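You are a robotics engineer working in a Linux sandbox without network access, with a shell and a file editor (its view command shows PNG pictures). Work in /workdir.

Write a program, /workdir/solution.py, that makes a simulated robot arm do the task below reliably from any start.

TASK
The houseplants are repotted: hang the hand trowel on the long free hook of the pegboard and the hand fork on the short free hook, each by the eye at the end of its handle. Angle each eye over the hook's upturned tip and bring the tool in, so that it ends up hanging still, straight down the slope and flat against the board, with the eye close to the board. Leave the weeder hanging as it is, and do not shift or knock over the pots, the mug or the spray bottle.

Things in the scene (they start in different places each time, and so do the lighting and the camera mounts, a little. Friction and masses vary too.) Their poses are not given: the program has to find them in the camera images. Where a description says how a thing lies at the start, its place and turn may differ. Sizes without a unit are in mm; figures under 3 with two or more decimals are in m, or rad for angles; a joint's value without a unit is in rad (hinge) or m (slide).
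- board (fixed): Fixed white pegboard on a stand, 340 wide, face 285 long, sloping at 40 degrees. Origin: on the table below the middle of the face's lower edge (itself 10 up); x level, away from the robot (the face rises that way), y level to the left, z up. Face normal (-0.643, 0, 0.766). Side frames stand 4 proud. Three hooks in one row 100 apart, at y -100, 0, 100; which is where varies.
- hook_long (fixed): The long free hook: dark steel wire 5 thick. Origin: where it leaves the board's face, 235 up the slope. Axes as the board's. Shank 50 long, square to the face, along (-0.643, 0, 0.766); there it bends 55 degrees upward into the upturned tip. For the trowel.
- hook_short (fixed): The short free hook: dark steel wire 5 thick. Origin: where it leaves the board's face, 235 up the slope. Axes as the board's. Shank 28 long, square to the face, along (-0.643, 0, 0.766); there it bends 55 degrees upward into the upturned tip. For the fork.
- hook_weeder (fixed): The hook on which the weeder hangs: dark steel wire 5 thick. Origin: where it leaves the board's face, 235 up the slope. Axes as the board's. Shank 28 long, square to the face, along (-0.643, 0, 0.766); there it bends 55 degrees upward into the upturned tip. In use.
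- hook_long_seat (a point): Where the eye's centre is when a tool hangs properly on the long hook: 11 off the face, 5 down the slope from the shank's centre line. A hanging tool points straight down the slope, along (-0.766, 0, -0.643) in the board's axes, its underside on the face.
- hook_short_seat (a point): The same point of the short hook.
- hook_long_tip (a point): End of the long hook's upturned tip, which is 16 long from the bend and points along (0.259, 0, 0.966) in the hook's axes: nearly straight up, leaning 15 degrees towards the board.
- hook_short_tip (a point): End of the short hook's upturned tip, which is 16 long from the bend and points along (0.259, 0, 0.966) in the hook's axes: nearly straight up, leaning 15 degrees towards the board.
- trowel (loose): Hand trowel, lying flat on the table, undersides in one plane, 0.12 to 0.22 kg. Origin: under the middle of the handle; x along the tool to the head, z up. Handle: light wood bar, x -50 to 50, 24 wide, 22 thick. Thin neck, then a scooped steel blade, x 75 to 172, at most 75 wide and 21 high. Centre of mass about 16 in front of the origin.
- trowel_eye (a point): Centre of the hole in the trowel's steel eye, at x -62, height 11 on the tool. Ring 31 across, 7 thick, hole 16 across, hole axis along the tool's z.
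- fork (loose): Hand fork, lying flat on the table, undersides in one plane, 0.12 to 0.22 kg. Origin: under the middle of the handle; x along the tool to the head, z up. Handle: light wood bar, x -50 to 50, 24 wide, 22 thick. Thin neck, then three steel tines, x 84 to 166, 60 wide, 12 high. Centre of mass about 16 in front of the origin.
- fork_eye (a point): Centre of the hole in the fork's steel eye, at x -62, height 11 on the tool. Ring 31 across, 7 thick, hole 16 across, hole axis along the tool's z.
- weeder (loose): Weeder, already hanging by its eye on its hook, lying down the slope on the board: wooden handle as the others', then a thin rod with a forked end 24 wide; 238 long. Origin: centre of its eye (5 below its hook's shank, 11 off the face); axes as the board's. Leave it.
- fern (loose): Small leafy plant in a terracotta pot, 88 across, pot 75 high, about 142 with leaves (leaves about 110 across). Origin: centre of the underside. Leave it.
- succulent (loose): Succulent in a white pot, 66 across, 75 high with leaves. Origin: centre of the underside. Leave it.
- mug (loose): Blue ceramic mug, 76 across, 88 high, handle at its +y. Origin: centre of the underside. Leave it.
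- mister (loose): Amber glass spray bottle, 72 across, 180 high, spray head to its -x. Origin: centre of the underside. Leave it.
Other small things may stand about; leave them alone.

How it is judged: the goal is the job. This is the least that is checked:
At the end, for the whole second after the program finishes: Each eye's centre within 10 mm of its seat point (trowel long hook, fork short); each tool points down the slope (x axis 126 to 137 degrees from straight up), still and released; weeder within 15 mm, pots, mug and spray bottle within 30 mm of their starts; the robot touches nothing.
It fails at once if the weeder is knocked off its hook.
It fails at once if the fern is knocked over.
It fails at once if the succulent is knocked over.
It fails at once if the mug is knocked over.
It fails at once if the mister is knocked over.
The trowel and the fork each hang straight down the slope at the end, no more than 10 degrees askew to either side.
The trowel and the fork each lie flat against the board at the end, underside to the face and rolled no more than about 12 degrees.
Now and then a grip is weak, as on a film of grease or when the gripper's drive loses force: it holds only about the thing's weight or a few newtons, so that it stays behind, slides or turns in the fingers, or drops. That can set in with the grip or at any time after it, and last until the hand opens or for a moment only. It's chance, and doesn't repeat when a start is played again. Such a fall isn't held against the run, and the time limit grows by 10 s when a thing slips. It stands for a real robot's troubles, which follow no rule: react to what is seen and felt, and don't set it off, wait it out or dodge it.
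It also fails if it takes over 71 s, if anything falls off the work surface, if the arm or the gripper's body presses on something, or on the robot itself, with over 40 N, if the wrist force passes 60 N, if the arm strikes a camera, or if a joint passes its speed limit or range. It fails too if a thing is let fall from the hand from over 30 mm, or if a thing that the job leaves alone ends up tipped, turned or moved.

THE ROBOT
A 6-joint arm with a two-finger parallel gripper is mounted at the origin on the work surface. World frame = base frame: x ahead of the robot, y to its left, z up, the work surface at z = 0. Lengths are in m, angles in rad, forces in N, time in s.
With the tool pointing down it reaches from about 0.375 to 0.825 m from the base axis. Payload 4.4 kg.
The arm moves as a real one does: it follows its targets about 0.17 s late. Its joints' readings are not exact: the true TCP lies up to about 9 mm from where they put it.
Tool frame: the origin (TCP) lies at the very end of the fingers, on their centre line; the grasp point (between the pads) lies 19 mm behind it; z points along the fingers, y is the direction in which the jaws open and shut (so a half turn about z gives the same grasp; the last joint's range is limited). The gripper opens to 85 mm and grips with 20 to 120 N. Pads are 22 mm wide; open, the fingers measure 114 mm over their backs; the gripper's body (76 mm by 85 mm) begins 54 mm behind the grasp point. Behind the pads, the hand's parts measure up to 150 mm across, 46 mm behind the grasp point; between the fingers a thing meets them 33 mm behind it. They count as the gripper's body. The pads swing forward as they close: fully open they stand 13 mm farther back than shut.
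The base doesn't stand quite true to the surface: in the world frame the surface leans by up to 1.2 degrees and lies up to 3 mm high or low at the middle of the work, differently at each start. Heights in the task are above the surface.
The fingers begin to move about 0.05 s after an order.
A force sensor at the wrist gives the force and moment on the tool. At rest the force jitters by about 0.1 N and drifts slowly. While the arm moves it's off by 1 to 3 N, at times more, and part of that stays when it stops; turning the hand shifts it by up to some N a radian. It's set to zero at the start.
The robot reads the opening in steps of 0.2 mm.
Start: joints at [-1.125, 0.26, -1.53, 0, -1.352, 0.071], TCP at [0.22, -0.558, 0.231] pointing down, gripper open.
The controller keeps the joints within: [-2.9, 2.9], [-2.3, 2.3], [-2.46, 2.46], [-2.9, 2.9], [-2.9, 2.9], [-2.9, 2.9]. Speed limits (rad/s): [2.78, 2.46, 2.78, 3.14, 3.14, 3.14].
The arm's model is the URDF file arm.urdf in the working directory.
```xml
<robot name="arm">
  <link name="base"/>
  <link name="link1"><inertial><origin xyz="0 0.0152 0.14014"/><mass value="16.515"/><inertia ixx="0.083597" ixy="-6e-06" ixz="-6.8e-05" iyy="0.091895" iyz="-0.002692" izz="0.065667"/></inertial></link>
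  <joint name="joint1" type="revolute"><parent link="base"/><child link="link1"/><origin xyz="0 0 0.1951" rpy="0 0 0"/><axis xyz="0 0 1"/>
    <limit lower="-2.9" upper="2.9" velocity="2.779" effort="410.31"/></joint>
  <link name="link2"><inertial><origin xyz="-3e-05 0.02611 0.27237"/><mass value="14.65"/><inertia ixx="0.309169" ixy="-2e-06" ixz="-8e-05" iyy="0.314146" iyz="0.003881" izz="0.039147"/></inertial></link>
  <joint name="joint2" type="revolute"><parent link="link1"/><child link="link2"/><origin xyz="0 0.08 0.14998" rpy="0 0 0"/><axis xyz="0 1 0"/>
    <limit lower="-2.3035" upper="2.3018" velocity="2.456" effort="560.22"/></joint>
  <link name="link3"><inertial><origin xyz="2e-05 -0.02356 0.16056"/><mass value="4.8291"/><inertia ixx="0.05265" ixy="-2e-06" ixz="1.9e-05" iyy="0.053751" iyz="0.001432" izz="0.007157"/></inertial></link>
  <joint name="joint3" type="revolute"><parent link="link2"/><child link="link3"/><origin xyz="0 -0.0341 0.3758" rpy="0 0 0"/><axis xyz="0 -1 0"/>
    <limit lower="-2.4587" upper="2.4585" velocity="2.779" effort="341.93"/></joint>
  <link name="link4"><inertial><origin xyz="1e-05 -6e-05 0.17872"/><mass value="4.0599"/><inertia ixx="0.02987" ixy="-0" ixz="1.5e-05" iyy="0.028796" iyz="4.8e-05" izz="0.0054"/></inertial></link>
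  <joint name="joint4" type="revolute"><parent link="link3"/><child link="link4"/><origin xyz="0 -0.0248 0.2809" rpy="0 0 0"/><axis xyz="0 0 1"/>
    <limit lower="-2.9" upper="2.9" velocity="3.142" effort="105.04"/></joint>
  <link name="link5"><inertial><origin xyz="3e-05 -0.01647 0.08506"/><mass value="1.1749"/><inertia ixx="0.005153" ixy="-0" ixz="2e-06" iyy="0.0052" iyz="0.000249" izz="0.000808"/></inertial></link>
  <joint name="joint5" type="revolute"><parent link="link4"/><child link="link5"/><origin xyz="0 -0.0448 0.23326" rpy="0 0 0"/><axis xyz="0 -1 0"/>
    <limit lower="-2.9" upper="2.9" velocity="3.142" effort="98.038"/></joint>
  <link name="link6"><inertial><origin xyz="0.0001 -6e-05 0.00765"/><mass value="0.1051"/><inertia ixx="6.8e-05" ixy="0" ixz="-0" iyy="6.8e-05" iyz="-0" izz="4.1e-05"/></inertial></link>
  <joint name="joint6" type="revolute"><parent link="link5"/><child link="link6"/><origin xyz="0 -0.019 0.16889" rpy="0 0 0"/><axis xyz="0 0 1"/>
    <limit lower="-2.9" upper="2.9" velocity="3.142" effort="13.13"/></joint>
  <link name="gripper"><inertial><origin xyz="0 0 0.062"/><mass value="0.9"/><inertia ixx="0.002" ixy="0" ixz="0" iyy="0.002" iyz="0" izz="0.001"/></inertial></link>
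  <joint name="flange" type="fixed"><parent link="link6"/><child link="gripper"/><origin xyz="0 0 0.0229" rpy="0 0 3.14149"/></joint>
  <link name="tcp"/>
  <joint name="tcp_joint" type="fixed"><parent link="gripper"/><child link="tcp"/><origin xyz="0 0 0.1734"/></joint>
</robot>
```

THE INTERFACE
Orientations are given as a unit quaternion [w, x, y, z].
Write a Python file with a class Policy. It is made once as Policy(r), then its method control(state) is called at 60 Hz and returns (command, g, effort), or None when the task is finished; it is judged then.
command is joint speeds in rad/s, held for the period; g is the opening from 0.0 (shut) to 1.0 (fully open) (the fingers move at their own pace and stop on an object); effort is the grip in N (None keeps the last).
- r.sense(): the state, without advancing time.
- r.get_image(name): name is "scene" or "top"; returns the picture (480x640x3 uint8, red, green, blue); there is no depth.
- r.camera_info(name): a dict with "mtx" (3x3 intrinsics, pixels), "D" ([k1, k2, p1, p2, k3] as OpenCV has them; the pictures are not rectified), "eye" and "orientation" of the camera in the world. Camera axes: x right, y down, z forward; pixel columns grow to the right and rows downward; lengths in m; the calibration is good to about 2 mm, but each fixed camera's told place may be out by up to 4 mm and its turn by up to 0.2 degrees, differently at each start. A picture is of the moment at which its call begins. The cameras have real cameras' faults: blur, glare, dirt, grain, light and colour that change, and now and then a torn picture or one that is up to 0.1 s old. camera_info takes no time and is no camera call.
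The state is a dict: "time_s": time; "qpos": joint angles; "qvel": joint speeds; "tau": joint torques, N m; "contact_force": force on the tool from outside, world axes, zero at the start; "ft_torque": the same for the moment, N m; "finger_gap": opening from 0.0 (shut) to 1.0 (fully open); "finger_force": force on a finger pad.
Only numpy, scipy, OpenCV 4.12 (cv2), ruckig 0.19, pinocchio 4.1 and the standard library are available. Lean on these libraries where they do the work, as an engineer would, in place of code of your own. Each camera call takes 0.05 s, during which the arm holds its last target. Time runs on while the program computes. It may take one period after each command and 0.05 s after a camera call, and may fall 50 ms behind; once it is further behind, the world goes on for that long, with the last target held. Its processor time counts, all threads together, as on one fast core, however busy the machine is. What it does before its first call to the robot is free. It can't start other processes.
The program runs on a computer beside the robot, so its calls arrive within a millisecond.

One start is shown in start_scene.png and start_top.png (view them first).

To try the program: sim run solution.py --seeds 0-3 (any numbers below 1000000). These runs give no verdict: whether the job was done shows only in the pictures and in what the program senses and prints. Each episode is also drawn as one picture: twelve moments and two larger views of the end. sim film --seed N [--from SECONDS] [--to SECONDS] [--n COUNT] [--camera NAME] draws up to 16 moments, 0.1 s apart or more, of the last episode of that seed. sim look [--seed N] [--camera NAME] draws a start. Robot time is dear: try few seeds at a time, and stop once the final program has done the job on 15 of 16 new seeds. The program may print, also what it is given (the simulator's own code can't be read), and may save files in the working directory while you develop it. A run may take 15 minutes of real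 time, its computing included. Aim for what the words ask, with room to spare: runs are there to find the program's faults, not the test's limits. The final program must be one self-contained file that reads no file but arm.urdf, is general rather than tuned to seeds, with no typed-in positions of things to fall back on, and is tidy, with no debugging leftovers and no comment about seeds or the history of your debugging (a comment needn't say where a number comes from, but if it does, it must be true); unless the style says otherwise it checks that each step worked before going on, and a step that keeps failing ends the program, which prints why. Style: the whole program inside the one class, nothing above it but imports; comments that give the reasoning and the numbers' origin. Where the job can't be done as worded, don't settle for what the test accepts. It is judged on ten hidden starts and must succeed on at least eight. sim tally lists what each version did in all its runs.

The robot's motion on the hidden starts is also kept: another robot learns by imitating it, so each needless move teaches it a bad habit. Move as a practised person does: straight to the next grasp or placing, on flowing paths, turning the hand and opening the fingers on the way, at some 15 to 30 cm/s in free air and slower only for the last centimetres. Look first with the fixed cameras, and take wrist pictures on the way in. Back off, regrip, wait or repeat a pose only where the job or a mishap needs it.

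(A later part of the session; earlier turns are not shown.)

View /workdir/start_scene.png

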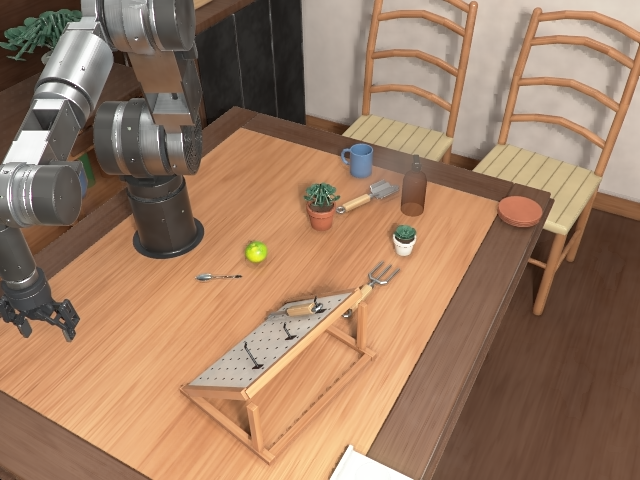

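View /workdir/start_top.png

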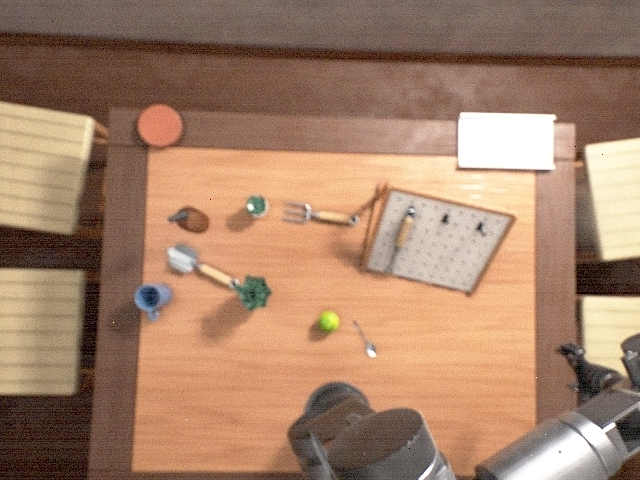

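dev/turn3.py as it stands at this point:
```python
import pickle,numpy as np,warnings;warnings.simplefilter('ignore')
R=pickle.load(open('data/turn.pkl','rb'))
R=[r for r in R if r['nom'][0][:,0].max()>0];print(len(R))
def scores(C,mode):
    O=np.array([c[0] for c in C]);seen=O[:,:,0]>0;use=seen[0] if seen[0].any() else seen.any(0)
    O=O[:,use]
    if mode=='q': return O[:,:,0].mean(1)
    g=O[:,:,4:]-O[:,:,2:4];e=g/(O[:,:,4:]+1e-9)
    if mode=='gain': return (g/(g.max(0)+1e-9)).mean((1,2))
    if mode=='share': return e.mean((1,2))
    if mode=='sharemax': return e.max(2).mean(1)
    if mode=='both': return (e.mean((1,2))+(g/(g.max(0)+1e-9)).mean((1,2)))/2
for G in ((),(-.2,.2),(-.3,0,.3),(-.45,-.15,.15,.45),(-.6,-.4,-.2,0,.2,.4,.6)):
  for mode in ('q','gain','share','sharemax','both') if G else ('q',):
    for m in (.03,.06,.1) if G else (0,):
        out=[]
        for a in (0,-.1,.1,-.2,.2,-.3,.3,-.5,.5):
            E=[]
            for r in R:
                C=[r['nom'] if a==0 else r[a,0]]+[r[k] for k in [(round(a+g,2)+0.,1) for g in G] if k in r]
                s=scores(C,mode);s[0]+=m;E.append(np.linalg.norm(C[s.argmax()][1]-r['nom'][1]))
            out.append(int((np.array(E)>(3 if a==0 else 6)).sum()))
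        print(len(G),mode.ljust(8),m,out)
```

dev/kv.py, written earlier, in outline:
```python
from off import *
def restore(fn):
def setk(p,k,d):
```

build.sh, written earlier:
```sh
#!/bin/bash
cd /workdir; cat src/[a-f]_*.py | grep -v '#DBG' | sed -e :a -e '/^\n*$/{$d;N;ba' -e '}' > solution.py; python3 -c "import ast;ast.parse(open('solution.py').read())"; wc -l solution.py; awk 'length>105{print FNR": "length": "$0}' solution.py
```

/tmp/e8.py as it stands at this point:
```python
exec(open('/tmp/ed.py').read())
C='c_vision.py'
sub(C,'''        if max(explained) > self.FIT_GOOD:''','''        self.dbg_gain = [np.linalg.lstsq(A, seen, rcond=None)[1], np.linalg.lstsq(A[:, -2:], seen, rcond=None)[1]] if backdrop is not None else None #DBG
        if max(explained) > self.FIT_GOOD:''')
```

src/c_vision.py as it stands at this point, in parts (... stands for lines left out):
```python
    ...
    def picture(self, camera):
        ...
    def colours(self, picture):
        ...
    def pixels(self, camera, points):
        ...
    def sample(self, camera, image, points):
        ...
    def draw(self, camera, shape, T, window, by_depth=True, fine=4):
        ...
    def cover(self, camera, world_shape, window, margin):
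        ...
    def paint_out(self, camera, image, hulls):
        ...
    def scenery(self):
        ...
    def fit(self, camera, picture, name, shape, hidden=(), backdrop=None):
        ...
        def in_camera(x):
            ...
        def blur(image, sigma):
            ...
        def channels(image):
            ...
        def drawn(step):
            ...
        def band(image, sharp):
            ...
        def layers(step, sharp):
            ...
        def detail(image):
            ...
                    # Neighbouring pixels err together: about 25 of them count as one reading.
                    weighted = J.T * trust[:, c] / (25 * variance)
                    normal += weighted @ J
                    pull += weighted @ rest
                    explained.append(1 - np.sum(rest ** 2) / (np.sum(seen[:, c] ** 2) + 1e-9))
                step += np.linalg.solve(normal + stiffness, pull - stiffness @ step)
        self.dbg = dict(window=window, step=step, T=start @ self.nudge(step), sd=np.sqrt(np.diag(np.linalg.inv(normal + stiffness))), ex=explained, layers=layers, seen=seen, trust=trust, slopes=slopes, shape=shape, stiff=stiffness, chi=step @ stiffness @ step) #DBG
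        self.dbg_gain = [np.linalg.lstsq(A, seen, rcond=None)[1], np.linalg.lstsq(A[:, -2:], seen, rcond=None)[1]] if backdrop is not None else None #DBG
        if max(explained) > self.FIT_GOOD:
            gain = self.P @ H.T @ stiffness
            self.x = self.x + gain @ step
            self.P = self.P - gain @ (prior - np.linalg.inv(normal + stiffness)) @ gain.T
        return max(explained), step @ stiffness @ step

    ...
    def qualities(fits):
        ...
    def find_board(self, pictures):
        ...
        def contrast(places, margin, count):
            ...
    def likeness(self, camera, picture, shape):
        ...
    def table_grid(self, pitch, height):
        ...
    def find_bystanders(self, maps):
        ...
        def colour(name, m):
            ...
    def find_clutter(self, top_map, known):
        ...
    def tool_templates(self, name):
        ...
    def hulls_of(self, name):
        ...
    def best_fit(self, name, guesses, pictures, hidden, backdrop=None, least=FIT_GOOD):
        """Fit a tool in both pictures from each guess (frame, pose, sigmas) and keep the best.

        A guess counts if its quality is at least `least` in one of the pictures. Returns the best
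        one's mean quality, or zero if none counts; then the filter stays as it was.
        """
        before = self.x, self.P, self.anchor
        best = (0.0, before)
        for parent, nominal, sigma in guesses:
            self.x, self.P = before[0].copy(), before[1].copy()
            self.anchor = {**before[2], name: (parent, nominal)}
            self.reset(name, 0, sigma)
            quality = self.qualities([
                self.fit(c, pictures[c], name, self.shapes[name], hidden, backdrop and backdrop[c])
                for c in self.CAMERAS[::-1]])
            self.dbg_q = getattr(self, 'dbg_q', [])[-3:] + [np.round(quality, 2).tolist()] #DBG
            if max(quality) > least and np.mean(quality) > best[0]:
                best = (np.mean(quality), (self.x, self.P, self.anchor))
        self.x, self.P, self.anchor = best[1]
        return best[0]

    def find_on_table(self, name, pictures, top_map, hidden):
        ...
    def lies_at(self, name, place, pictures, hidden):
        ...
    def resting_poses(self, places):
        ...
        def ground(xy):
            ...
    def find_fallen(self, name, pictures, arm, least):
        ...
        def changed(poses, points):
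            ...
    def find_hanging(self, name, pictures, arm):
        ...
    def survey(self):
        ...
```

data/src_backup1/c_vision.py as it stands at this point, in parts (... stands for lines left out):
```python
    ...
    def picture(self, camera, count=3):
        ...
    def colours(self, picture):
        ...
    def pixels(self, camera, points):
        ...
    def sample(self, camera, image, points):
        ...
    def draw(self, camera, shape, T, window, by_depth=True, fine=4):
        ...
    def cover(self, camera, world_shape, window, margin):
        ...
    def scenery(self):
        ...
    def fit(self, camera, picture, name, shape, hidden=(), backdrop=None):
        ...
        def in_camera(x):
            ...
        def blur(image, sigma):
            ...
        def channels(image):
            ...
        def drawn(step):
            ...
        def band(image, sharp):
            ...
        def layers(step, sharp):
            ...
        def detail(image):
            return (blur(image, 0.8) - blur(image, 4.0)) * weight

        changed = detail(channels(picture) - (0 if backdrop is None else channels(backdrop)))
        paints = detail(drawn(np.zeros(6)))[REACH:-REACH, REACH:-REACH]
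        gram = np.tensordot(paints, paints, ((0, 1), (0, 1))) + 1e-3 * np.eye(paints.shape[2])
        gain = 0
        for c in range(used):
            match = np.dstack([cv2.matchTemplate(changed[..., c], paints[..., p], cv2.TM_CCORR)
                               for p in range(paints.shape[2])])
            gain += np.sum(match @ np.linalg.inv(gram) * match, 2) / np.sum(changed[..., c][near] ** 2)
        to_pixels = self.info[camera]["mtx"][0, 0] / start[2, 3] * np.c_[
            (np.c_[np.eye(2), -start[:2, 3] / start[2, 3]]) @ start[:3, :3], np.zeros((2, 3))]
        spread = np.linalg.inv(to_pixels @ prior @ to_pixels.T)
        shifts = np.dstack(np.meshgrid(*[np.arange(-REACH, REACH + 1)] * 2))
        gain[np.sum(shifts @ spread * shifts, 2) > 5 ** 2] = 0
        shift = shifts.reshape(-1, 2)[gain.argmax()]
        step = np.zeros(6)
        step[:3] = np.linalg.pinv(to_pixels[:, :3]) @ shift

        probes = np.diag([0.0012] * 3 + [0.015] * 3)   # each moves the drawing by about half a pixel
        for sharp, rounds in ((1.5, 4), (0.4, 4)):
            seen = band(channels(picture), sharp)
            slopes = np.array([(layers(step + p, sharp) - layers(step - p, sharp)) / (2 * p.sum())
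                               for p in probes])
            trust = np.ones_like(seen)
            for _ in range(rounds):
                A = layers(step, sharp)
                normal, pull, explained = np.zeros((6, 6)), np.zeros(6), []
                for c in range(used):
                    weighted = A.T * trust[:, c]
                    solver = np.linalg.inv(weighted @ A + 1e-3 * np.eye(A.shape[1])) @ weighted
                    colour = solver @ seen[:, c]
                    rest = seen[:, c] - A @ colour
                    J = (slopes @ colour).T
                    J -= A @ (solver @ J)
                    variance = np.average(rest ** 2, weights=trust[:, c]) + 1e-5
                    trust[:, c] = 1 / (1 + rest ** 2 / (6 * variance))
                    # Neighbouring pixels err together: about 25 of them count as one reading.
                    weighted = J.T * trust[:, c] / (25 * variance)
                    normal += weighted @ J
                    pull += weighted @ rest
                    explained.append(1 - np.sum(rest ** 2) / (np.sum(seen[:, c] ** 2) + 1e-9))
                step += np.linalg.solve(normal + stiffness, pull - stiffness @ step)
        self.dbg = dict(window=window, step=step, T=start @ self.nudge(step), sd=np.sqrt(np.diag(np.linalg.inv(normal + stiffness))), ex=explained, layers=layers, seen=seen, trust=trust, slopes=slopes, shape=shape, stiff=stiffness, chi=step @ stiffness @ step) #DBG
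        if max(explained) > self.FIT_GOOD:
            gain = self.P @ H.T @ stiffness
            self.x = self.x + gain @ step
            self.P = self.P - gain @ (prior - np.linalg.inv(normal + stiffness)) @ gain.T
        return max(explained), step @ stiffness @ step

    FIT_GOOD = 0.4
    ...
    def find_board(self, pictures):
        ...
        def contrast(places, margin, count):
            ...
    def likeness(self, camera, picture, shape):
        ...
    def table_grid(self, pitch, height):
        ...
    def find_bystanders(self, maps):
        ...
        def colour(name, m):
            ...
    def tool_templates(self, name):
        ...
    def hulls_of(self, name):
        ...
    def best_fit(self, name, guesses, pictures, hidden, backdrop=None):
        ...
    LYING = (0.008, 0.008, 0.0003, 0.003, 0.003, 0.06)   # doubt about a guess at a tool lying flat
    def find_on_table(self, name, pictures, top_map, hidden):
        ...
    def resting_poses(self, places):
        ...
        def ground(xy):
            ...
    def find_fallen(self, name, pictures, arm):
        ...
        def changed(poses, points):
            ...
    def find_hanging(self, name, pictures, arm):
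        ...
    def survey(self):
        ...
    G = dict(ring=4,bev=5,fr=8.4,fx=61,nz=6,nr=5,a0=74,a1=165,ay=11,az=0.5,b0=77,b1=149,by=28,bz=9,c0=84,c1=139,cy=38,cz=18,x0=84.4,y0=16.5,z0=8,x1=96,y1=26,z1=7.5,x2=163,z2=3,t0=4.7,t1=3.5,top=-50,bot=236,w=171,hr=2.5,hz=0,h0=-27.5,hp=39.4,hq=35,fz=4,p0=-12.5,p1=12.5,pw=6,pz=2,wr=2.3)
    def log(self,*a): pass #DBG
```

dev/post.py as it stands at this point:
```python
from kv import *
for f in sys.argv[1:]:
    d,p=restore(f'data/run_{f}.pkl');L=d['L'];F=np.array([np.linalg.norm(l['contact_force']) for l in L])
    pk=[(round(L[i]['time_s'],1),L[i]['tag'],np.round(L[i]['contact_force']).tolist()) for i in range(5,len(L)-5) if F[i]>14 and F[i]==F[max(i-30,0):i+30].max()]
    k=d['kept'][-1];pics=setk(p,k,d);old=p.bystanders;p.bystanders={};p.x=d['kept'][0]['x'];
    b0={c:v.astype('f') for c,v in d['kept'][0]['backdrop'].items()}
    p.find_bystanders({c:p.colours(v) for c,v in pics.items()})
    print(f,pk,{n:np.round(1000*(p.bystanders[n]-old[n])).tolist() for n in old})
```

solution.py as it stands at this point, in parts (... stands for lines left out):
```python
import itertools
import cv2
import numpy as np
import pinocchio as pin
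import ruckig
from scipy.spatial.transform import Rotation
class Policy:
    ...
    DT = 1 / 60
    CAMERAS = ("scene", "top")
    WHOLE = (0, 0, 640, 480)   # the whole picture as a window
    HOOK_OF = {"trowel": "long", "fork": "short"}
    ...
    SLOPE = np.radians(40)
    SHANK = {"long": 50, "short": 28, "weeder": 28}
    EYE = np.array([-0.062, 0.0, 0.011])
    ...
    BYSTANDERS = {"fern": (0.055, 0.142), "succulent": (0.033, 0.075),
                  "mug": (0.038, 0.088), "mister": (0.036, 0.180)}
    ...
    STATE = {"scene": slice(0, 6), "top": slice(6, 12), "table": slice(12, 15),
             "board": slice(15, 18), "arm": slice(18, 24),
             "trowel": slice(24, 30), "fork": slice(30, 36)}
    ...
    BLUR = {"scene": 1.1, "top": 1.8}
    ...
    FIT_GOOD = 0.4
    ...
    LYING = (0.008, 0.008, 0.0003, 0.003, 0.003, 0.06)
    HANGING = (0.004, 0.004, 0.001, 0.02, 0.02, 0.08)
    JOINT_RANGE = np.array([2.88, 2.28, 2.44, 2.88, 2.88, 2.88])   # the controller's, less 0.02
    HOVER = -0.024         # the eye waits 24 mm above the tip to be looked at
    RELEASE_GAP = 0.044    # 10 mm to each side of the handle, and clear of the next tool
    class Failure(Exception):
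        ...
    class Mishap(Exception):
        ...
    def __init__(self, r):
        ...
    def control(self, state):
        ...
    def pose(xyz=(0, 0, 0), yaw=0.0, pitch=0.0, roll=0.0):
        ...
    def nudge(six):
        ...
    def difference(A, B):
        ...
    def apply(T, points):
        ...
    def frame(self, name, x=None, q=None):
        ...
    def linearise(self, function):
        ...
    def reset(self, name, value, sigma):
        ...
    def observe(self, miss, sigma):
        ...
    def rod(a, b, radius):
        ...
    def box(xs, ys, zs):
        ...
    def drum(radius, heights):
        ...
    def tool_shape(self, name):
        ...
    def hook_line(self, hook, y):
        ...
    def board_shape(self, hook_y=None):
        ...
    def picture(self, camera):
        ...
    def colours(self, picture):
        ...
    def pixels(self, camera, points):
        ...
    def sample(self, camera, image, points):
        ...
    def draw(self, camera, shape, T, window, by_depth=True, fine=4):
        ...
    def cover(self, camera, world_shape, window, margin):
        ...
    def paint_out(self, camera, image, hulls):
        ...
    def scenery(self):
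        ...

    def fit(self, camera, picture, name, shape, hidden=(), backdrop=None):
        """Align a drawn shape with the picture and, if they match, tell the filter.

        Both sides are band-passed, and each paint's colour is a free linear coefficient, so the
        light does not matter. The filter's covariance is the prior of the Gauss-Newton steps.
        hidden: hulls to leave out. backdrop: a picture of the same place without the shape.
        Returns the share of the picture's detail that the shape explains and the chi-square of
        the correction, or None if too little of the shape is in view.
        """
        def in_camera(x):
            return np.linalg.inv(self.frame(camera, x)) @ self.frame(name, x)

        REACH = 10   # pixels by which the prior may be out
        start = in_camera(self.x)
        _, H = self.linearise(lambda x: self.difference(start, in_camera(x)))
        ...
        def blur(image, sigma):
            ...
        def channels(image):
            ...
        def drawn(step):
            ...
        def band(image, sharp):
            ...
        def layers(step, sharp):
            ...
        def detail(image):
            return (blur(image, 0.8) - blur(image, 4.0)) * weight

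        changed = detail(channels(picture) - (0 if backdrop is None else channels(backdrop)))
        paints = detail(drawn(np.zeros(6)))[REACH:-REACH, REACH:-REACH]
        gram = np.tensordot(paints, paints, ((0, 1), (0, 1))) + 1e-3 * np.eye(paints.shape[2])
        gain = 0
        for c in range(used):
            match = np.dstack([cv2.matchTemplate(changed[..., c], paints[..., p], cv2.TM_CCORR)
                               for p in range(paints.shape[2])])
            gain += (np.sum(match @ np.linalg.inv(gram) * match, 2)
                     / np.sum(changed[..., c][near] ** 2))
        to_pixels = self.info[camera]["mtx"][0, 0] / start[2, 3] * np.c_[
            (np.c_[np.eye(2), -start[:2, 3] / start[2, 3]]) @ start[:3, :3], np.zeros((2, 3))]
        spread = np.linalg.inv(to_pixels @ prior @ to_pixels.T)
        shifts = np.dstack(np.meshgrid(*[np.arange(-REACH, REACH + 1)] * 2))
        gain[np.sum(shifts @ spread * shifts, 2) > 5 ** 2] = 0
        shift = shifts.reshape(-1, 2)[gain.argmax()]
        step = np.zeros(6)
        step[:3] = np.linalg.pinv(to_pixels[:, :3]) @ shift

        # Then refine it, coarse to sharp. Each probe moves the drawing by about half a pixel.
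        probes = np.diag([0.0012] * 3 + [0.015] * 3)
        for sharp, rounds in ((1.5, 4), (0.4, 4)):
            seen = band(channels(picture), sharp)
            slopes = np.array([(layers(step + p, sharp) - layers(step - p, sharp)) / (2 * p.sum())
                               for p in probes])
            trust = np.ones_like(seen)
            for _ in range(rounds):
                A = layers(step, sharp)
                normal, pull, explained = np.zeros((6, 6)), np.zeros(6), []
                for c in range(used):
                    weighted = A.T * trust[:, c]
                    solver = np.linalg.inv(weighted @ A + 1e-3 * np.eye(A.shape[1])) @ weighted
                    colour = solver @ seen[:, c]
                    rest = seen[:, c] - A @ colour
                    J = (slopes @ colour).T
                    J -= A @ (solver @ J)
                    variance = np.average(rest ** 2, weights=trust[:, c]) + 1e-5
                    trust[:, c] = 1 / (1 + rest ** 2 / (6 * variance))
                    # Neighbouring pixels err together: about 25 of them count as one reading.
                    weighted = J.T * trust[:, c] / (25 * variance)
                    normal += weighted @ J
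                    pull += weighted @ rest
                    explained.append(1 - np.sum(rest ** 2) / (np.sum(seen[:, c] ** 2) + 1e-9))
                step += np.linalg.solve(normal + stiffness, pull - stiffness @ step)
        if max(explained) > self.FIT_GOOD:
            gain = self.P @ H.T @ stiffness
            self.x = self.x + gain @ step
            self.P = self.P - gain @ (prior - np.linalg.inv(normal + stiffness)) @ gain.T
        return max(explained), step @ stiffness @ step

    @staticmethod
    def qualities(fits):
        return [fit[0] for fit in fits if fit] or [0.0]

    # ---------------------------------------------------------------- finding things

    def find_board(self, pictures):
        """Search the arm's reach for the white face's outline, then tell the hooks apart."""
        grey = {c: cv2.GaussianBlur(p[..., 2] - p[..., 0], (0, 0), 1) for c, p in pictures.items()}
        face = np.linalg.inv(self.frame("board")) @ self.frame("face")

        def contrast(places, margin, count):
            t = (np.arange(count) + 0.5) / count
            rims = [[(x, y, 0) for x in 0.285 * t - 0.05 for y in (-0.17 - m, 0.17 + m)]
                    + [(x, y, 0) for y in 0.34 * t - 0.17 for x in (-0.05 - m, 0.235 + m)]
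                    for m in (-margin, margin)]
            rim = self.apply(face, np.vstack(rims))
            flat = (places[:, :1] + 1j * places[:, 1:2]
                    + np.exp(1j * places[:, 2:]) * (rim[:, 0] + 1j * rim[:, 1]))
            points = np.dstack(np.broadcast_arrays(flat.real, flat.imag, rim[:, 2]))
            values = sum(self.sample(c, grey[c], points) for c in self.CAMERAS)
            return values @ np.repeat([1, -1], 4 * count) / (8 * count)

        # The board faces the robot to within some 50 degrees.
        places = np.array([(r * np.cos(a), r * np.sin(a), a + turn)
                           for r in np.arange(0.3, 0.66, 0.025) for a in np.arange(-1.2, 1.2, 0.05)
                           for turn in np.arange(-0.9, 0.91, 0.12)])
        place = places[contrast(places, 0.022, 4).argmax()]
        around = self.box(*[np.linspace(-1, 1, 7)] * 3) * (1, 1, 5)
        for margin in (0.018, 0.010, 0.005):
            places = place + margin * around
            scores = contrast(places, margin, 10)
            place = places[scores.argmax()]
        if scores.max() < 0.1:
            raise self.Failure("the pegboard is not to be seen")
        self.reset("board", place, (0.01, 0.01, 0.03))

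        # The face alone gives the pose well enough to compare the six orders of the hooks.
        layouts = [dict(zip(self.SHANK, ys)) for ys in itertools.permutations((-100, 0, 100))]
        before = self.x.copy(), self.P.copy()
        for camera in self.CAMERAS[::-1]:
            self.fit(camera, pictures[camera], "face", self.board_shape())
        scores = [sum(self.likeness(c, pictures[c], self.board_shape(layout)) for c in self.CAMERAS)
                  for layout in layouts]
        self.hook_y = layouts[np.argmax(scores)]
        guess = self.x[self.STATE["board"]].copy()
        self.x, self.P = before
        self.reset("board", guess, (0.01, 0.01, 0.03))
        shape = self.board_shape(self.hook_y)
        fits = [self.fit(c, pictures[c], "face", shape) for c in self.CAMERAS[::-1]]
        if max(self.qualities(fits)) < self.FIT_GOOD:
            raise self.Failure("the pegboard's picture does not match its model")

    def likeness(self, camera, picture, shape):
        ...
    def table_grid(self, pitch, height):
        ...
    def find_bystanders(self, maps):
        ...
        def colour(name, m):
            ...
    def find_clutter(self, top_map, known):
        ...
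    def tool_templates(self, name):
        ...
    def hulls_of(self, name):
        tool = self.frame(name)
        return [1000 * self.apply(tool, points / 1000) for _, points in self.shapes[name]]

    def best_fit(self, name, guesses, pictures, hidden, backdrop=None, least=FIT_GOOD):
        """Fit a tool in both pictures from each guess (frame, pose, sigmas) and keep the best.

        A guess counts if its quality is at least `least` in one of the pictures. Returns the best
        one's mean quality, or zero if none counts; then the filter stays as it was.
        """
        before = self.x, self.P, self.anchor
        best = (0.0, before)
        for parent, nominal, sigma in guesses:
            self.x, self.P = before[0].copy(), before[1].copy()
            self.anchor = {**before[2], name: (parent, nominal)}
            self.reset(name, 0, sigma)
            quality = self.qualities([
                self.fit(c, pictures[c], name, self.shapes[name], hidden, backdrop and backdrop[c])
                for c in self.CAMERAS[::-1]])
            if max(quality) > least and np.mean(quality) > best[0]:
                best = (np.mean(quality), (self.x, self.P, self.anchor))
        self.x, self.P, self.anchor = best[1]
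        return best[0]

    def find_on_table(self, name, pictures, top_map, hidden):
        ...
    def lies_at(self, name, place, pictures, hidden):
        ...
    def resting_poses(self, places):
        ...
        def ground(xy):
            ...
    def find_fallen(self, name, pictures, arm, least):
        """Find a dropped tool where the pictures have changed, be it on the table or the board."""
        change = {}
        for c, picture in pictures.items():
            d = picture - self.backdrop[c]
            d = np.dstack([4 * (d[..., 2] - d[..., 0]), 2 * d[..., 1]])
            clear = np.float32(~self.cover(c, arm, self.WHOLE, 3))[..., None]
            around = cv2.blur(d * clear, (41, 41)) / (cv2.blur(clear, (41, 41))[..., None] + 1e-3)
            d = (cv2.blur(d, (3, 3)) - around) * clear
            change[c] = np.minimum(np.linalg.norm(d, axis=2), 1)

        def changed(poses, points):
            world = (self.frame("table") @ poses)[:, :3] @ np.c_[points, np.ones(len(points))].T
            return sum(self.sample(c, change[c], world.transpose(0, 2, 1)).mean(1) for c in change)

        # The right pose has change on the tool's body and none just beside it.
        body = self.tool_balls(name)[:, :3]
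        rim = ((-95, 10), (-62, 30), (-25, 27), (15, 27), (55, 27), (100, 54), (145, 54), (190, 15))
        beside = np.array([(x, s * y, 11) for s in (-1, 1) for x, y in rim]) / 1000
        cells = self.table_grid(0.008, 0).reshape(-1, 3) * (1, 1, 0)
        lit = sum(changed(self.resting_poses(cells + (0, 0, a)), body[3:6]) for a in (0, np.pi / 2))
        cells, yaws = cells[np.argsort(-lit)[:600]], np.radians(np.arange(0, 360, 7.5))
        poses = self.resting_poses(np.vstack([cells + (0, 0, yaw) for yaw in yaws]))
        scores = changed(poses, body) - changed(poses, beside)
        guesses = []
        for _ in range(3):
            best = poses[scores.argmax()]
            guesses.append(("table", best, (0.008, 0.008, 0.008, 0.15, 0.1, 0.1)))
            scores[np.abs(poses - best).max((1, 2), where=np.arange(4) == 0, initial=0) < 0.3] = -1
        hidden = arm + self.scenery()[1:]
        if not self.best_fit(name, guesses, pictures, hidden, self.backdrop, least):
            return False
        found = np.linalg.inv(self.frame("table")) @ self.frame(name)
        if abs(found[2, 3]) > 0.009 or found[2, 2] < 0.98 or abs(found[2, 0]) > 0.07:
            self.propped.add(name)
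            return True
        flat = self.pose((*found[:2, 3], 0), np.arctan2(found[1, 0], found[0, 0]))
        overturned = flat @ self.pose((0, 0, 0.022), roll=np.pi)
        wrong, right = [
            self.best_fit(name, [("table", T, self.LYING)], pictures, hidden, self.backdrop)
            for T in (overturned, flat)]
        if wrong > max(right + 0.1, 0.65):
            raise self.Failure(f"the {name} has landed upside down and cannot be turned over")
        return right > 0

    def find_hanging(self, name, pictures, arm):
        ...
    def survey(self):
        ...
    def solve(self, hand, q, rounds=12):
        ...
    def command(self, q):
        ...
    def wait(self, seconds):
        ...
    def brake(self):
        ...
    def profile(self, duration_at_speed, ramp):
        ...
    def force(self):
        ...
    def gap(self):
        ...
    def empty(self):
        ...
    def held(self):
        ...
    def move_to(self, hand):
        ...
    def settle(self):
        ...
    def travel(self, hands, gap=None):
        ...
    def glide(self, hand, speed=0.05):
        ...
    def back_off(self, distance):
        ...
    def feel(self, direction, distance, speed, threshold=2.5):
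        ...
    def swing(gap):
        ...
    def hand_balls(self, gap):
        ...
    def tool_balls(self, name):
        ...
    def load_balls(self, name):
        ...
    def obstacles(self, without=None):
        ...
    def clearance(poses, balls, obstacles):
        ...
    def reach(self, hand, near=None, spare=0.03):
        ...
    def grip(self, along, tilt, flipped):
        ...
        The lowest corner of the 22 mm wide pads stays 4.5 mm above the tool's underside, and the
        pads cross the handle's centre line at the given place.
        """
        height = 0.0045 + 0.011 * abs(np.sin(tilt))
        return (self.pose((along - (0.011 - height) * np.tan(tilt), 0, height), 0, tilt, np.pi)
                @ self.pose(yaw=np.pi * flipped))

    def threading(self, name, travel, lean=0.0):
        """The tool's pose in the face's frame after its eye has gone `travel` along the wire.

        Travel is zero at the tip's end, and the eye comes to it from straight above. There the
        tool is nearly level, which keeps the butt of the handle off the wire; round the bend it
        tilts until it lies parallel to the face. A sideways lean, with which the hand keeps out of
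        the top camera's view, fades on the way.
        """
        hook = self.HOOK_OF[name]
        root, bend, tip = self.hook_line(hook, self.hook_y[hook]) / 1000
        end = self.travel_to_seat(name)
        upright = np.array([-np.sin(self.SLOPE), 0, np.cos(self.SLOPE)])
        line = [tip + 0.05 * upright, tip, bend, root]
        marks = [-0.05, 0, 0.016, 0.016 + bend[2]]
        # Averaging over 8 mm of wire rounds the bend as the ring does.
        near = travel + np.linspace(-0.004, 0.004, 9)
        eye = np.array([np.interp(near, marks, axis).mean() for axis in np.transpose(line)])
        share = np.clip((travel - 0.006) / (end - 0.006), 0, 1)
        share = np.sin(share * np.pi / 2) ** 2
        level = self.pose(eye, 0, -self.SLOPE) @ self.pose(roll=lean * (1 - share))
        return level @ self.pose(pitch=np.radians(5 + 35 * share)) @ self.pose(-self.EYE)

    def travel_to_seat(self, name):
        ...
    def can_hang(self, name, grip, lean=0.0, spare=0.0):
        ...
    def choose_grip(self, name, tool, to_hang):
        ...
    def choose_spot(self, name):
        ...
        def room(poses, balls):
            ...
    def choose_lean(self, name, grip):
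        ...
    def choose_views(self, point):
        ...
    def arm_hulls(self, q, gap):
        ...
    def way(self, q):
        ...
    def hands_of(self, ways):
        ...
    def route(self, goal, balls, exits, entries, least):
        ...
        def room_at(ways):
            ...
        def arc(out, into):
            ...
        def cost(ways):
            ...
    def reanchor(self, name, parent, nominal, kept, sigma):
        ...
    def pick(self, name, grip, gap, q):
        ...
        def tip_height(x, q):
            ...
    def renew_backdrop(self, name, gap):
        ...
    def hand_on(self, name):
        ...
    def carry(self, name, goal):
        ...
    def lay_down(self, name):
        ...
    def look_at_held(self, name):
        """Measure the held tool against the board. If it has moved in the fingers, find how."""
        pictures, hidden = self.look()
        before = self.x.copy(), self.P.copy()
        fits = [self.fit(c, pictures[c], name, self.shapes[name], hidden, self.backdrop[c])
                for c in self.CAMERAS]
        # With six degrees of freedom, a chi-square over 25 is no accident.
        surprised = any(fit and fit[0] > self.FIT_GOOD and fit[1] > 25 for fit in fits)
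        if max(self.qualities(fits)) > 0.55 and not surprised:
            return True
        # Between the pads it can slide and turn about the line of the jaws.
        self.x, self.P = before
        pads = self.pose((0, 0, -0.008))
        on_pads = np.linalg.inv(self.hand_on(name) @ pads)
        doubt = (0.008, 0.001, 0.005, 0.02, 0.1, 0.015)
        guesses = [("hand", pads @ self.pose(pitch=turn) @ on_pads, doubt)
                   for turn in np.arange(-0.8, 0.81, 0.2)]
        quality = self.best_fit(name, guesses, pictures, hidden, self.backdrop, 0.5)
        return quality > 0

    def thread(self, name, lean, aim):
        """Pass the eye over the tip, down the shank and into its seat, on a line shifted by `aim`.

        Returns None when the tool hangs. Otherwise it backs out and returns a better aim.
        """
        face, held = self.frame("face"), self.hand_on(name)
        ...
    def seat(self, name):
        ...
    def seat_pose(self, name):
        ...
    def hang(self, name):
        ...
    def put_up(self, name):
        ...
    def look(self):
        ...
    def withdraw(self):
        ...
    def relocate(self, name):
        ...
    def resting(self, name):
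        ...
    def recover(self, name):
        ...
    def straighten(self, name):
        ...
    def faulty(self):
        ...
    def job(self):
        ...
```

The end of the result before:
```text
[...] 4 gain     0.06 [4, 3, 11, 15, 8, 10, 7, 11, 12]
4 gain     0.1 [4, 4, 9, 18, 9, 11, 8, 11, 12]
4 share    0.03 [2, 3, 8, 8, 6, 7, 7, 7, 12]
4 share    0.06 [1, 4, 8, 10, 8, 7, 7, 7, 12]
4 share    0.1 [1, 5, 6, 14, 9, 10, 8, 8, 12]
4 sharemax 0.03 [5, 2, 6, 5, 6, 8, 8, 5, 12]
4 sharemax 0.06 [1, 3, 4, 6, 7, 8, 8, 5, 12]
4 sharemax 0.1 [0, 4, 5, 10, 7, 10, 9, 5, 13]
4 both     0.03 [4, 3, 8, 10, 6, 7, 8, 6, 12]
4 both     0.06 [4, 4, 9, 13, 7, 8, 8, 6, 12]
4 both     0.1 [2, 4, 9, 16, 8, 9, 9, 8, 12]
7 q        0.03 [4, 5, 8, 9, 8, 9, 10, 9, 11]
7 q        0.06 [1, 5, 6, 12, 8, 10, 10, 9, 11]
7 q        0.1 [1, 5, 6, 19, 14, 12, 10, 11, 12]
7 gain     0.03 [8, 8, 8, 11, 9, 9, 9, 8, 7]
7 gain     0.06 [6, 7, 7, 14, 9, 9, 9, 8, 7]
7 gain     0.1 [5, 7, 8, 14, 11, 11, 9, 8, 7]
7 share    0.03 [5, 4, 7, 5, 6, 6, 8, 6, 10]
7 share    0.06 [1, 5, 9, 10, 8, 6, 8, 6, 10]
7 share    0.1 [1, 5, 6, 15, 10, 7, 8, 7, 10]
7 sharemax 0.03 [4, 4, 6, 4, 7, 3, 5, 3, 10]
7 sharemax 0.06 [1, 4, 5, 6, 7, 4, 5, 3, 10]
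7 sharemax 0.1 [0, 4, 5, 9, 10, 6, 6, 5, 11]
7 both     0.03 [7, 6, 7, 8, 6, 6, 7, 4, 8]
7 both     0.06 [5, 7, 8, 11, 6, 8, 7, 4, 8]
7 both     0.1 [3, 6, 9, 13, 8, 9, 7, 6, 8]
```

```bash
cd /workdir; cat > dev/turn3.py <<'EOF'
import pickle,numpy as np,warnings;warnings.simplefilter('ignore')
np.set_printoptions(precision=2,linewidth=200)
R=pickle.load(open('data/turn.pkl','rb'))
R=[r for r in R if r['nom'][0][:,0].max()>0];print(len(R))
def sh(c): O=c[0];return ((O[:,4:]-O[:,2:4])/(O[:,4:]+1e-9)).max(1)
def score(c,mode):
    s=sh(c);seen=c[0][:,0]>0
    return s[seen].mean() if mode=='mean' and seen.any() else s.mean() if mode=='sum' else np.where(seen,s,.4).mean()
for a in (0,-.2,.2,-.3,.3,-.5,.5): print(a,np.percentile([score(r['nom'] if a==0 else r[a,0],'mean') for r in R],[0,5,10,25,50,75,90,100]))
for mode in ('mean','sum','fill'):
  for G in ((-.2,.2),(-.25,.25),(-.3,.3)):
   for thr in (0,.5,.6):
    for m in (.05,.08):
        out=[];sw=0
        for a in (0,-.1,.1,-.2,.2,-.3,.3,-.5,.5):
            E=[]
            for r in R:
                W=lambda G:[r[k] for k in [(round(a+g,2)+0.,1) for g in G] if k in r]
                t=r['nom'] if a==0 else r[a,0];s0=score(t,mode);b=t
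                if s0<thr or max(score(c,mode) for c in W(G))>s0+m:
                    sw+=a==0;b=max(W(np.arange(-.8,.81,.2))+W(G),key=lambda c:score(c,mode))
                    if score(b,mode)<s0+m: b=t
                E.append(np.linalg.norm(b[1]-r['nom'][1]))
            out.append(int((np.array(E)>(3 if a==0 else 6)).sum()))
        print(mode,G,thr,m,'sweeps',sw,out)
EOF
python3 dev/turn3.py
```

```text
45
0 [0.32 0.49 0.5  0.62 0.69 0.73 0.8  0.93]
-0.2 [0.17 0.23 0.26 0.38 0.47 0.56 0.61 0.73]
0.2 [0.12 0.17 0.21 0.31 0.4  0.52 0.61 0.65]
-0.3 [0.12 0.17 0.2  0.26 0.34 0.43 0.48 0.66]
0.3 [0.12 0.13 0.17 0.22 0.3  0.39 0.43 0.56]
-0.5 [0.02 0.07 0.12 0.19 0.27 0.37 0.42 0.53]
0.5 [0.04 0.09 0.11 0.15 0.25 0.33 0.41 0.6 ]
mean (-0.2, 0.2) 0 0.05 sweeps 2 [0, 3, 6, 7, 7, 6, 4, 13, 9]
mean (-0.2, 0.2) 0 0.08 sweeps 1 [0, 3, 6, 10, 9, 6, 4, 16, 16]
mean (-0.2, 0.2) 0.5 0.05 sweeps 6 [1, 4, 7, 6, 7, 4, 4, 3, 6]
mean (-0.2, 0.2) 0.5 0.08 sweeps 5 [0, 4, 6, 9, 8, 4, 4, 5, 6]
mean (-0.2, 0.2) 0.6 0.05 sweeps 12 [1, 4, 8, 5, 7, 4, 4, 3, 6]
mean (-0.2, 0.2) 0.6 0.08 sweeps 11 [0, 4, 7, 9, 8, 4, 4, 5, 6]
mean (-0.25, 0.25) 0 0.05 sweeps 1 [0, 3, 7, 9, 6, 6, 5, 10, 10]
mean (-0.25, 0.25) 0 0.08 sweeps 1 [0, 3, 6, 13, 7, 6, 5, 10, 10]
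mean (-0.25, 0.25) 0.5 0.05 sweeps 5 [1, 4, 7, 8, 5, 4, 5, 5, 6]
mean (-0.25, 0.25) 0.5 0.08 sweeps 5 [0, 4, 6, 11, 6, 4, 5, 6, 6]
mean (-0.25, 0.25) 0.6 0.05 sweeps 11 [1, 4, 8, 5, 5, 4, 5, 4, 6]
mean (-0.25, 0.25) 0.6 0.08 sweeps 11 [0, 4, 7, 9, 5, 4, 5, 6, 6]
mean (-0.3, 0.3) 0 0.05 sweeps 2 [1, 4, 6, 9, 9, 7, 6, 7, 10]
mean (-0.3, 0.3) 0 0.08 sweeps 0 [0, 4, 5, 11, 11, 7, 6, 8, 10]
mean (-0.3, 0.3) 0.5 0.05 sweeps 5 [1, 5, 7, 8, 7, 5, 5, 4, 6]
mean (-0.3, 0.3) 0.5 0.08 sweeps 5 [0, 5, 5, 10, 7, 5, 5, 5, 6]
mean (-0.3, 0.3) 0.6 0.05 sweeps 11 [1, 5, 8, 5, 6, 5, 5, 3, 6]
mean (-0.3, 0.3) 0.6 0.08 sweeps 11 [0, 5, 7, 9, 6, 5, 5, 5, 6]
sum (-0.2, 0.2) 0 0.05 sweeps 2 [0, 4, 7, 12, 10, 9, 10, 16, 14]
sum (-0.2, 0.2) 0 0.08 sweeps 2 [0, 4, 6, 16, 11, 10, 11, 20, 19]
sum (-0.2, 0.2) 0.5 0.05 sweeps 18 [4, 7, 9, 9, 9, 7, 7, 6, 10]
sum (-0.2, 0.2) 0.5 0.08 sweeps 18 [3, 7, 8, 12, 9, 8, 7, 7, 10]
sum (-0.2, 0.2) 0.6 0.05 sweeps 23 [4, 7, 10, 8, 8, 7, 7, 6, 10]
sum (-0.2, 0.2) 0.6 0.08 sweeps 23 [3, 7, 9, 12, 8, 8, 7, 7, 10]
sum (-0.25, 0.25) 0 0.05 sweeps 1 [0, 3, 9, 16, 10, 9, 12, 13, 12]
sum (-0.25, 0.25) 0 0.08 sweeps 1 [0, 4, 8, 20, 11, 10, 12, 14, 13]
sum (-0.25, 0.25) 0.5 0.05 sweeps 18 [4, 6, 9, 12, 7, 6, 9, 8, 9]
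sum (-0.25, 0.25) 0.5 0.08 sweeps 18 [3, 7, 8, 15, 8, 7, 9, 8, 9]
sum (-0.25, 0.25) 0.6 0.05 sweeps 23 [4, 6, 10, 9, 6, 6, 9, 7, 9]
sum (-0.25, 0.25) 0.6 0.08 sweeps 23 [3, 7, 9, 13, 6, 7, 9, 8, 9]
sum (-0.3, 0.3) 0 0.05 sweeps 3 [2, 4, 7, 16, 11, 11, 10, 9, 12]
sum (-0.3, 0.3) 0 0.08 sweeps 1 [0, 4, 6, 19, 12, 11, 11, 11, 13]
sum (-0.3, 0.3) 0.5 0.05 sweeps 18 [4, 6, 10, 12, 9, 7, 8, 7, 7]
sum (-0.3, 0.3) 0.5 0.08 sweeps 18 [3, 6, 8, 14, 9, 8, 8, 7, 7]
sum (-0.3, 0.3) 0.6 0.05 sweeps 23 [4, 6, 11, 9, 7, 7, 8, 6, 7]
sum (-0.3, 0.3) 0.6 0.08 sweeps 23 [3, 6, 10, 13, 7, 8, 8, 7, 7]
fill (-0.2, 0.2) 0 0.05 sweeps 2 [0, 4, 6, 8, 7, 7, 4, 14, 11]
fill (-0.2, 0.2) 0 0.08 sweeps 2 [0, 4, 6, 13, 9, 8, 5, 18, 17]
fill (-0.2, 0.2) 0.5 0.05 sweeps 7 [1, 5, 7, 6, 7, 5, 4, 4, 6]
fill (-0.2, 0.2) 0.5 0.08 sweeps 7 [0, 5, 6, 9, 8, 6, 4, 5, 6]
fill (-0.2, 0.2) 0.6 0.05 sweeps 21 [3, 5, 8, 5, 7, 5, 4, 4, 6]
fill (-0.2, 0.2) 0.6 0.08 sweeps 21 [1, 5, 7, 9, 7, 6, 4, 5, 6]
fill (-0.25, 0.25) 0 0.05 sweeps 1 [0, 4, 7, 11, 6, 6, 6, 11, 11]
fill (-0.25, 0.25) 0 0.08 sweeps 1 [0, 4, 6, 16, 8, 7, 6, 12, 13]
fill (-0.25, 0.25) 0.5 0.05 sweeps 6 [1, 4, 7, 9, 5, 4, 6, 6, 7]
fill (-0.25, 0.25) 0.5 0.08 sweeps 6 [0, 5, 6, 12, 7, 5, 6, 6, 7]
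fill (-0.25, 0.25) 0.6 0.05 sweeps 20 [3, 4, 8, 6, 5, 4, 6, 5, 7]
fill (-0.25, 0.25) 0.6 0.08 sweeps 20 [1, 5, 7, 10, 5, 5, 6, 6, 7]
fill (-0.3, 0.3) 0 0.05 sweeps 2 [1, 4, 6, 11, 9, 8, 6, 7, 11]
fill (-0.3, 0.3) 0 0.08 sweeps 0 [0, 4, 5, 15, 11, 8, 6, 9, 11]
fill (-0.3, 0.3) 0.5 0.05 sweeps 6 [1, 5, 7, 9, 7, 5, 5, 5, 6]
fill (-0.3, 0.3) 0.5 0.08 sweeps 6 [0, 5, 5, 11, 7, 6, 5, 5, 6]
fill (-0.3, 0.3) 0.6 0.05 sweeps 20 [3, 5, 8, 6, 6, 5, 5, 4, 6]
fill (-0.3, 0.3) 0.6 0.08 sweeps 20 [1, 5, 7, 10, 6, 6, 5, 5, 6]
```

```bash
cd /workdir; export OMP_NUM_THREADS=1 OPENBLAS_NUM_THREADS=1; cat > /tmp/e9.py <<'EOF'
exec(open('/tmp/ed.py').read())
C,F='c_vision.py','f_job.py'
s=open('src/'+C).read(); s='\n'.join(l for l in s.split('\n') if 'self.dbg_gain' not in l and 'self.dbg = ' not in l); open('src/'+C,'w').write(s)
sub(C,'''        Returns the share of the picture's detail that the shape explains and the chi-square of
        the correction, or None if too little of the shape is in view.
''','''        Returns None if too little of the shape is in view. Otherwise it returns the quality, which
        is the share of the picture's detail that the drawing explains, and the evidence, which is
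        the share it explains of what the backdrop alone leaves over.
''')
sub(C,'''        return max(explained), step @ stiffness @ step
''','''        if backdrop is None:
            return max(explained), max(explained)
        with_shape, without = [np.sum((seen - M @ np.linalg.lstsq(M, seen, rcond=None)[0]) ** 2, 0)
                               for M in (A, A[:, -2:])]
        return max(explained), np.max(1 - with_shape[:used] / (without[:used] + 1e-9))
''')
sub(C,'''    def qualities(fits):
        return [fit[0] for fit in fits if fit] or [0.0]
''','''    def verdict(fits):
        """Best quality and mean evidence among the cameras that had the shape in view."""
        quality, evidence = np.transpose([fit for fit in fits if fit] or [(0.0, 0.0)])
        return quality.max(), evidence.mean()
''')
sub(C,"max(self.qualities(fits)) < self.FIT_GOOD","self.verdict(fits)[0] < self.FIT_GOOD")
sub(C,'''        A guess counts if its quality is at least `least` in one of the pictures. Returns the best
        one's mean quality, or''','''        A guess counts if its quality is over `least` in one of the pictures. Returns the best
        one's evidence, or''')
sub(C,"quality = self.qualities([","quality, evidence = self.verdict([")
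sub(C,"np.round(quality, 2).tolist()","np.round([quality, evidence], 2).tolist()")
sub(C,'''            if max(quality) > least and np.mean(quality) > best[0]:
                best = (np.mean(quality), (''','''            if quality > least and evidence > best[0]:
                best = (evidence, (''')
sub(C,"max(right + 0.1, 0.65)","max(right + 0.1, 0.6)")
between(F,"        before = self.x.copy(), self.P.copy()\n        fits","    def thread",'''        before, held = (self.x, self.P, self.anchor), self.hand_on(name)
        quality, evidence = self.verdict([
            self.fit(c, pictures[c], name, self.shapes[name], hidden, self.backdrop[c])
            for c in self.CAMERAS])
        self.note('look', np.array([quality, evidence]), eye() - e0, 'inhand', 1000 * self.x[self.STATE[name]], 'arm', 1000 * self.x[18:24]) #DBG
        # In sample pictures the evidence was typically 0.7 for the right pose, and seldom over 0.65
        # for one turned by 0.2 rad. A weak grip lets the tool turn about the line of the jaws, so
        # in doubt try a turn each way and, if that fits better, the whole range.
        if evidence > 0.65:
            return True
        unmoved = self.x, self.P, self.anchor
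        pads, doubt = self.pose((0, 0, -0.008)), (0.006, 0.001, 0.004, 0.02, 0.1, 0.015)
        whole_range = np.arange(-0.75, 0.8, 0.25)
        for turns in [(-0.25, 0.25), whole_range] if evidence > 0.5 else [whole_range]:
            self.x, self.P, self.anchor = before
            guesses = [("hand", pads @ self.pose(pitch=turn) @ np.linalg.inv(held @ pads), doubt)
                       for turn in turns]
            moved = self.best_fit(name, guesses, pictures, hidden, self.backdrop, 0.5)
            self.note('wide look', moved, eye() - e0) #DBG
            if moved < max(evidence + 0.07, 0.4):
                self.x, self.P, self.anchor = unmoved
                return quality > 0.5
        return True

''')
EOF
python3 /tmp/e9.py; dev/build.sh; python3 -m pyflakes solution.py; python3 - <<'EOF'
import sys;sys.path.insert(0,'dev')
from kv import *
for f in (43377,44761,40997,44039,41484,44365,47188,41863):
    d,p=restore(f'data/run_{f}.pkl');N=[];p.note=lambda*a:N.append(a[0])
    for k in d['kept']:
        n=k.get('name')
        if k.get('final'):
            pics=setk(p,k,d);p.note=lambda*a:print('   ',*a);[p.find_hanging(n,pics,p.arm_hulls(k['q'],.044)) for n in p.HOOK_OF];p.note=lambda*a:N.append(a[0]);continue
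        if k.get('lost'):
            pics=setk(p,k,d);p.note=lambda*a:print('   ',*a);p.find_fallen(n,pics,p.arm_hulls(k['q'],.044),.62);p.note=lambda*a:N.append(a[0]);continue
        out=[]
        for a,s in ((0,0),(.08,0),(-.15,0),(.3,0),(-.5,0),(0,.025)):
            pics=setk(p,k,d);p.look=lambda:(pics,p.arm_hulls(k['q'],.024));pads=p.pose((0,0,-.008));N.clear()
            if a or s: p.anchor[n]=('hand',pads@p.pose(pitch=a)@np.linalg.inv(p.hand_on(n)@pads)@p.pose((s,0,0)));p.x[p.STATE[n]]=0
            t=time.process_time();ok=p.look_at_held(n);e=1000*p.apply(np.linalg.inv(p.frame('face'))@p.frame(n),p.EYE)
            if not(a or s): e0=e;t0=time.process_time()-t
            out.append('%s%s%s'%('' if ok else 'X',len(N)-1,np.round(e-e0).astype(int)))
        print(f,n,*out,'%.1fs'%t0)
EOF
```

```text
1577 solution.py
43377 trowel 0[0 0 0] 0[-2  1  0] 0[ 9 -2 -2] 1[ 0  0 -1] 1[ 1  0 -1] 2[ 1  0 -1] 0.1s
43377 fork 0[0 0 0] 0[-2  0  1] 2[-3  1  0] 1[-21  22  63] 1[-3  1  1] 1[-17  21  56] 0.1s
    hanging trowel [-1.244 -3.475 -1.041] 0.6072616133096368 [0.86, 0.66]
    hanging fork [ 1.873 -1.783 -0.565] -1.1005222054083998 [0.88, 0.74]
    fallen [0.527 0.329 0.001] [-0.009  0.008 -1.233] [[0.9, 0.89], [0.49, 0.39], [0.74, 0.54]]
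      sides 0.7608692348003387 0.9072481691837311
44761 trowel 1[0 0 0] 1[-1  0  1] 1[-1  0  0] 1[-1  0  0] 1[-1  0  0] 1[3 0 1] 0.4s
44761 fork 0[0 0 0] 0[-1  1  1] 1[ 5 -2 -2] 1[-2  0  0] 1[-1  0 -1] 1[-1  0  1] 0.2s
    hanging trowel [-1.576  0.497 -0.634] -0.7846679119544983 [0.86, 0.48]
    hanging fork [ 0.796 -0.919  0.053] -1.4454288498250507 [0.87, 0.58]
40997 trowel 0[0 0 0] 2[-2 -1 -1] 2[-3  0  0] 1[-2 -1  0] 1[-1 -1 -1] 1[4 0 2] 0.1s
40997 fork 0[0 0 0] 0[-1  0  0] 1[ 3 -2 -1] 1[-4  0  0] 1[-1  0  0] 1[-10  16  53] 0.1s
    hanging trowel [-0.879 -3.607 -0.599] 1.4677409515023792 [0.84, 0.42]
    hanging fork [ 0.619 -3.004 -0.355] -0.5888194996363127 [0.82, 0.57]
44039 trowel 0[0 0 0] 0[-2  2  5] 1[ 1 -1 -1] 1[-1  2  2] 1[ 4 -2 -1] 1[ 4 -1  3] 0.1s
44039 fork 1[0 0 0] 1[-2  1  2] 1[ 5 -6 -8] 1[-1  1  1] 1[-1  0  1] 1[ 7 -1  4] 0.4s
    hanging trowel [ 0.881 -2.643 -1.35 ] 0.17047809176926618 [0.65, 0.38]
    hanging fork [ 0.164 -2.385  0.052] -0.1717642279266832 [0.82, 0.46]
    fallen [ 0.433  0.22  -0.002] [-0.007  0.018 -2.278] [[0.88, 0.6], [0.27, 0.21], [0.25, 0.17]]
      sides 0.6360557973384857 0.8399240672588348
    fallen [ 0.353 -0.091 -0.024] [ 0.183 -0.046 -2.95 ] [[0.86, 0.84], [0.67, 0.58], [0.37, 0.22], [0.34, 0.21]]
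    fallen [ 0.372 -0.106  0.001] [-0.024  0.023 -3.041] [[0.34, 0.21], [0.82, 0.71], [0.33, 0.17], [0.38, 0.3]]
      sides 0.5369269251823425 0.72759148478508
41484 trowel 1[0 0 0] 1[-2  0  1] 1[11  0 -1] 1[ 5 -2  0] 1[ 5 -3  0] 1[ 0 -1  1] 1.0s
41484 fork 0[0 0 0] 1[-3  0  0] 0[ 6  0 -1] 1[ 4  0 -1] 2[3 0 0] 1[10 -2 31] 0.1s
    hanging trowel [-1.538 -6.844 -0.271] 0.030636429097004928 [0.63, 0.24]
    hanging fork [ 0.815 -4.773 -0.062] -0.4005523367354205 [0.77, 0.45]
44365 trowel 1[0 0 0] 1[-2  1  1] 1[ 1 -1 -1] 1[-18  24  80] 1[ 0 -1 -1] 1[ 4 -2 -1] 1.0s
44365 fork 1[0 0 0] 1[-1 -1  2] 1[ 5 -1 -3] 1[ 2 -1 -4] 1[ 3 -2 -4] 1[ 5 -2 -4] 0.4s
    fallen [ 0.527 -0.132  0.092] [-0.049  0.868  2.245] [[0.51, 0.3], [0.88, 0.54], [0.74, 0.28], [0.83, 0.36]]
    hanging trowel [  4.161 -10.443  -1.602] 0.9269253470614781 [0.68, 0.23]
    hanging fork [ 8.344 -9.268 -1.887] 4.02845053447393 [0.76, 0.49]
47188 trowel 0[0 0 0] 0[-2  0  1] 1[ 4 -1 -1] 1[-1  0  1] 1[-2  0  1] 1[0 0 0] 0.1s
47188 fork 0[0 0 0] 0[-2  0  1] 2[-1  0  1] 1[1 0 0] 1[1 0 0] 1[1 0 2] 0.1s
47188 fork 1[0 0 0] 1[ 3 -2 15] 1[ 4 -2 15] 1[ 3 -3 15] 1[ 3 -1  0] 1[27 -1 10] 0.3s
    hanging trowel [-1.267 -4.34  -0.391] 0.15724218278414262 [0.75, 0.43]
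    hanging fork [ 1.704 -3.036 -0.495] -0.18742663067011514 [0.83, 0.57]
    hanging trowel [ 1.089 -1.473 -0.899] -0.6951554080971591 [0.76, 0.42]
    hanging fork [-0.074 -3.081 -0.268] -0.05247096596801059 [0.82, 0.58]
    fallen [0.458 0.421 0.002] [-0.038 -0.011  3.093] [[0.91, 0.89], [0.18, 0.12], [0.73, 0.12]]
      sides 0.6663262844085693 0.8937000036239624
    fallen [0.457 0.422 0.001] [-0.055  0.015  3.045] [[0.93, 0.89], [0.87, 0.83], [0.52, 0.41], [0.53, 0.26]]
      sides 0.5954015552997589 0.8532905578613281
    fallen [ 0.302 -0.201  0.005] [ 0.183 -0.175  2.788] [[0.87, 0.85], [0.78, 0.54], [0.51, 0.47], [0.26, 0.2]]
    fallen [ 0.302 -0.201  0.002] [ 0.186 -0.017  2.828] [[0.26, 0.2], [0.71, 0.66], [0.68, 0.41], [0.43, 0.3]]
      sides 0.5734863579273224 0.7835704684257507
41863 trowel 1[0 0 0] 1[0 0 1] 1[-1  1  0] 1[ 4 -1 -1] 1[ 3 -1  0] 1[ 2 -1  0] 0.4s
41863 fork 0[0 0 0] 0[1 0 1] 0[ 6 -2 -2] 1[ 4 -1 -1] 1[ 0 -1  0] 1[ 4 -1  0] 0.1s
    hanging trowel [-0.389 -3.688 -1.498] -0.07656040864489772 [0.81, 0.56]
    hanging fork [ 1.67  -3.476 -1.005] -0.3817747835246522 [0.9, 0.69]
```

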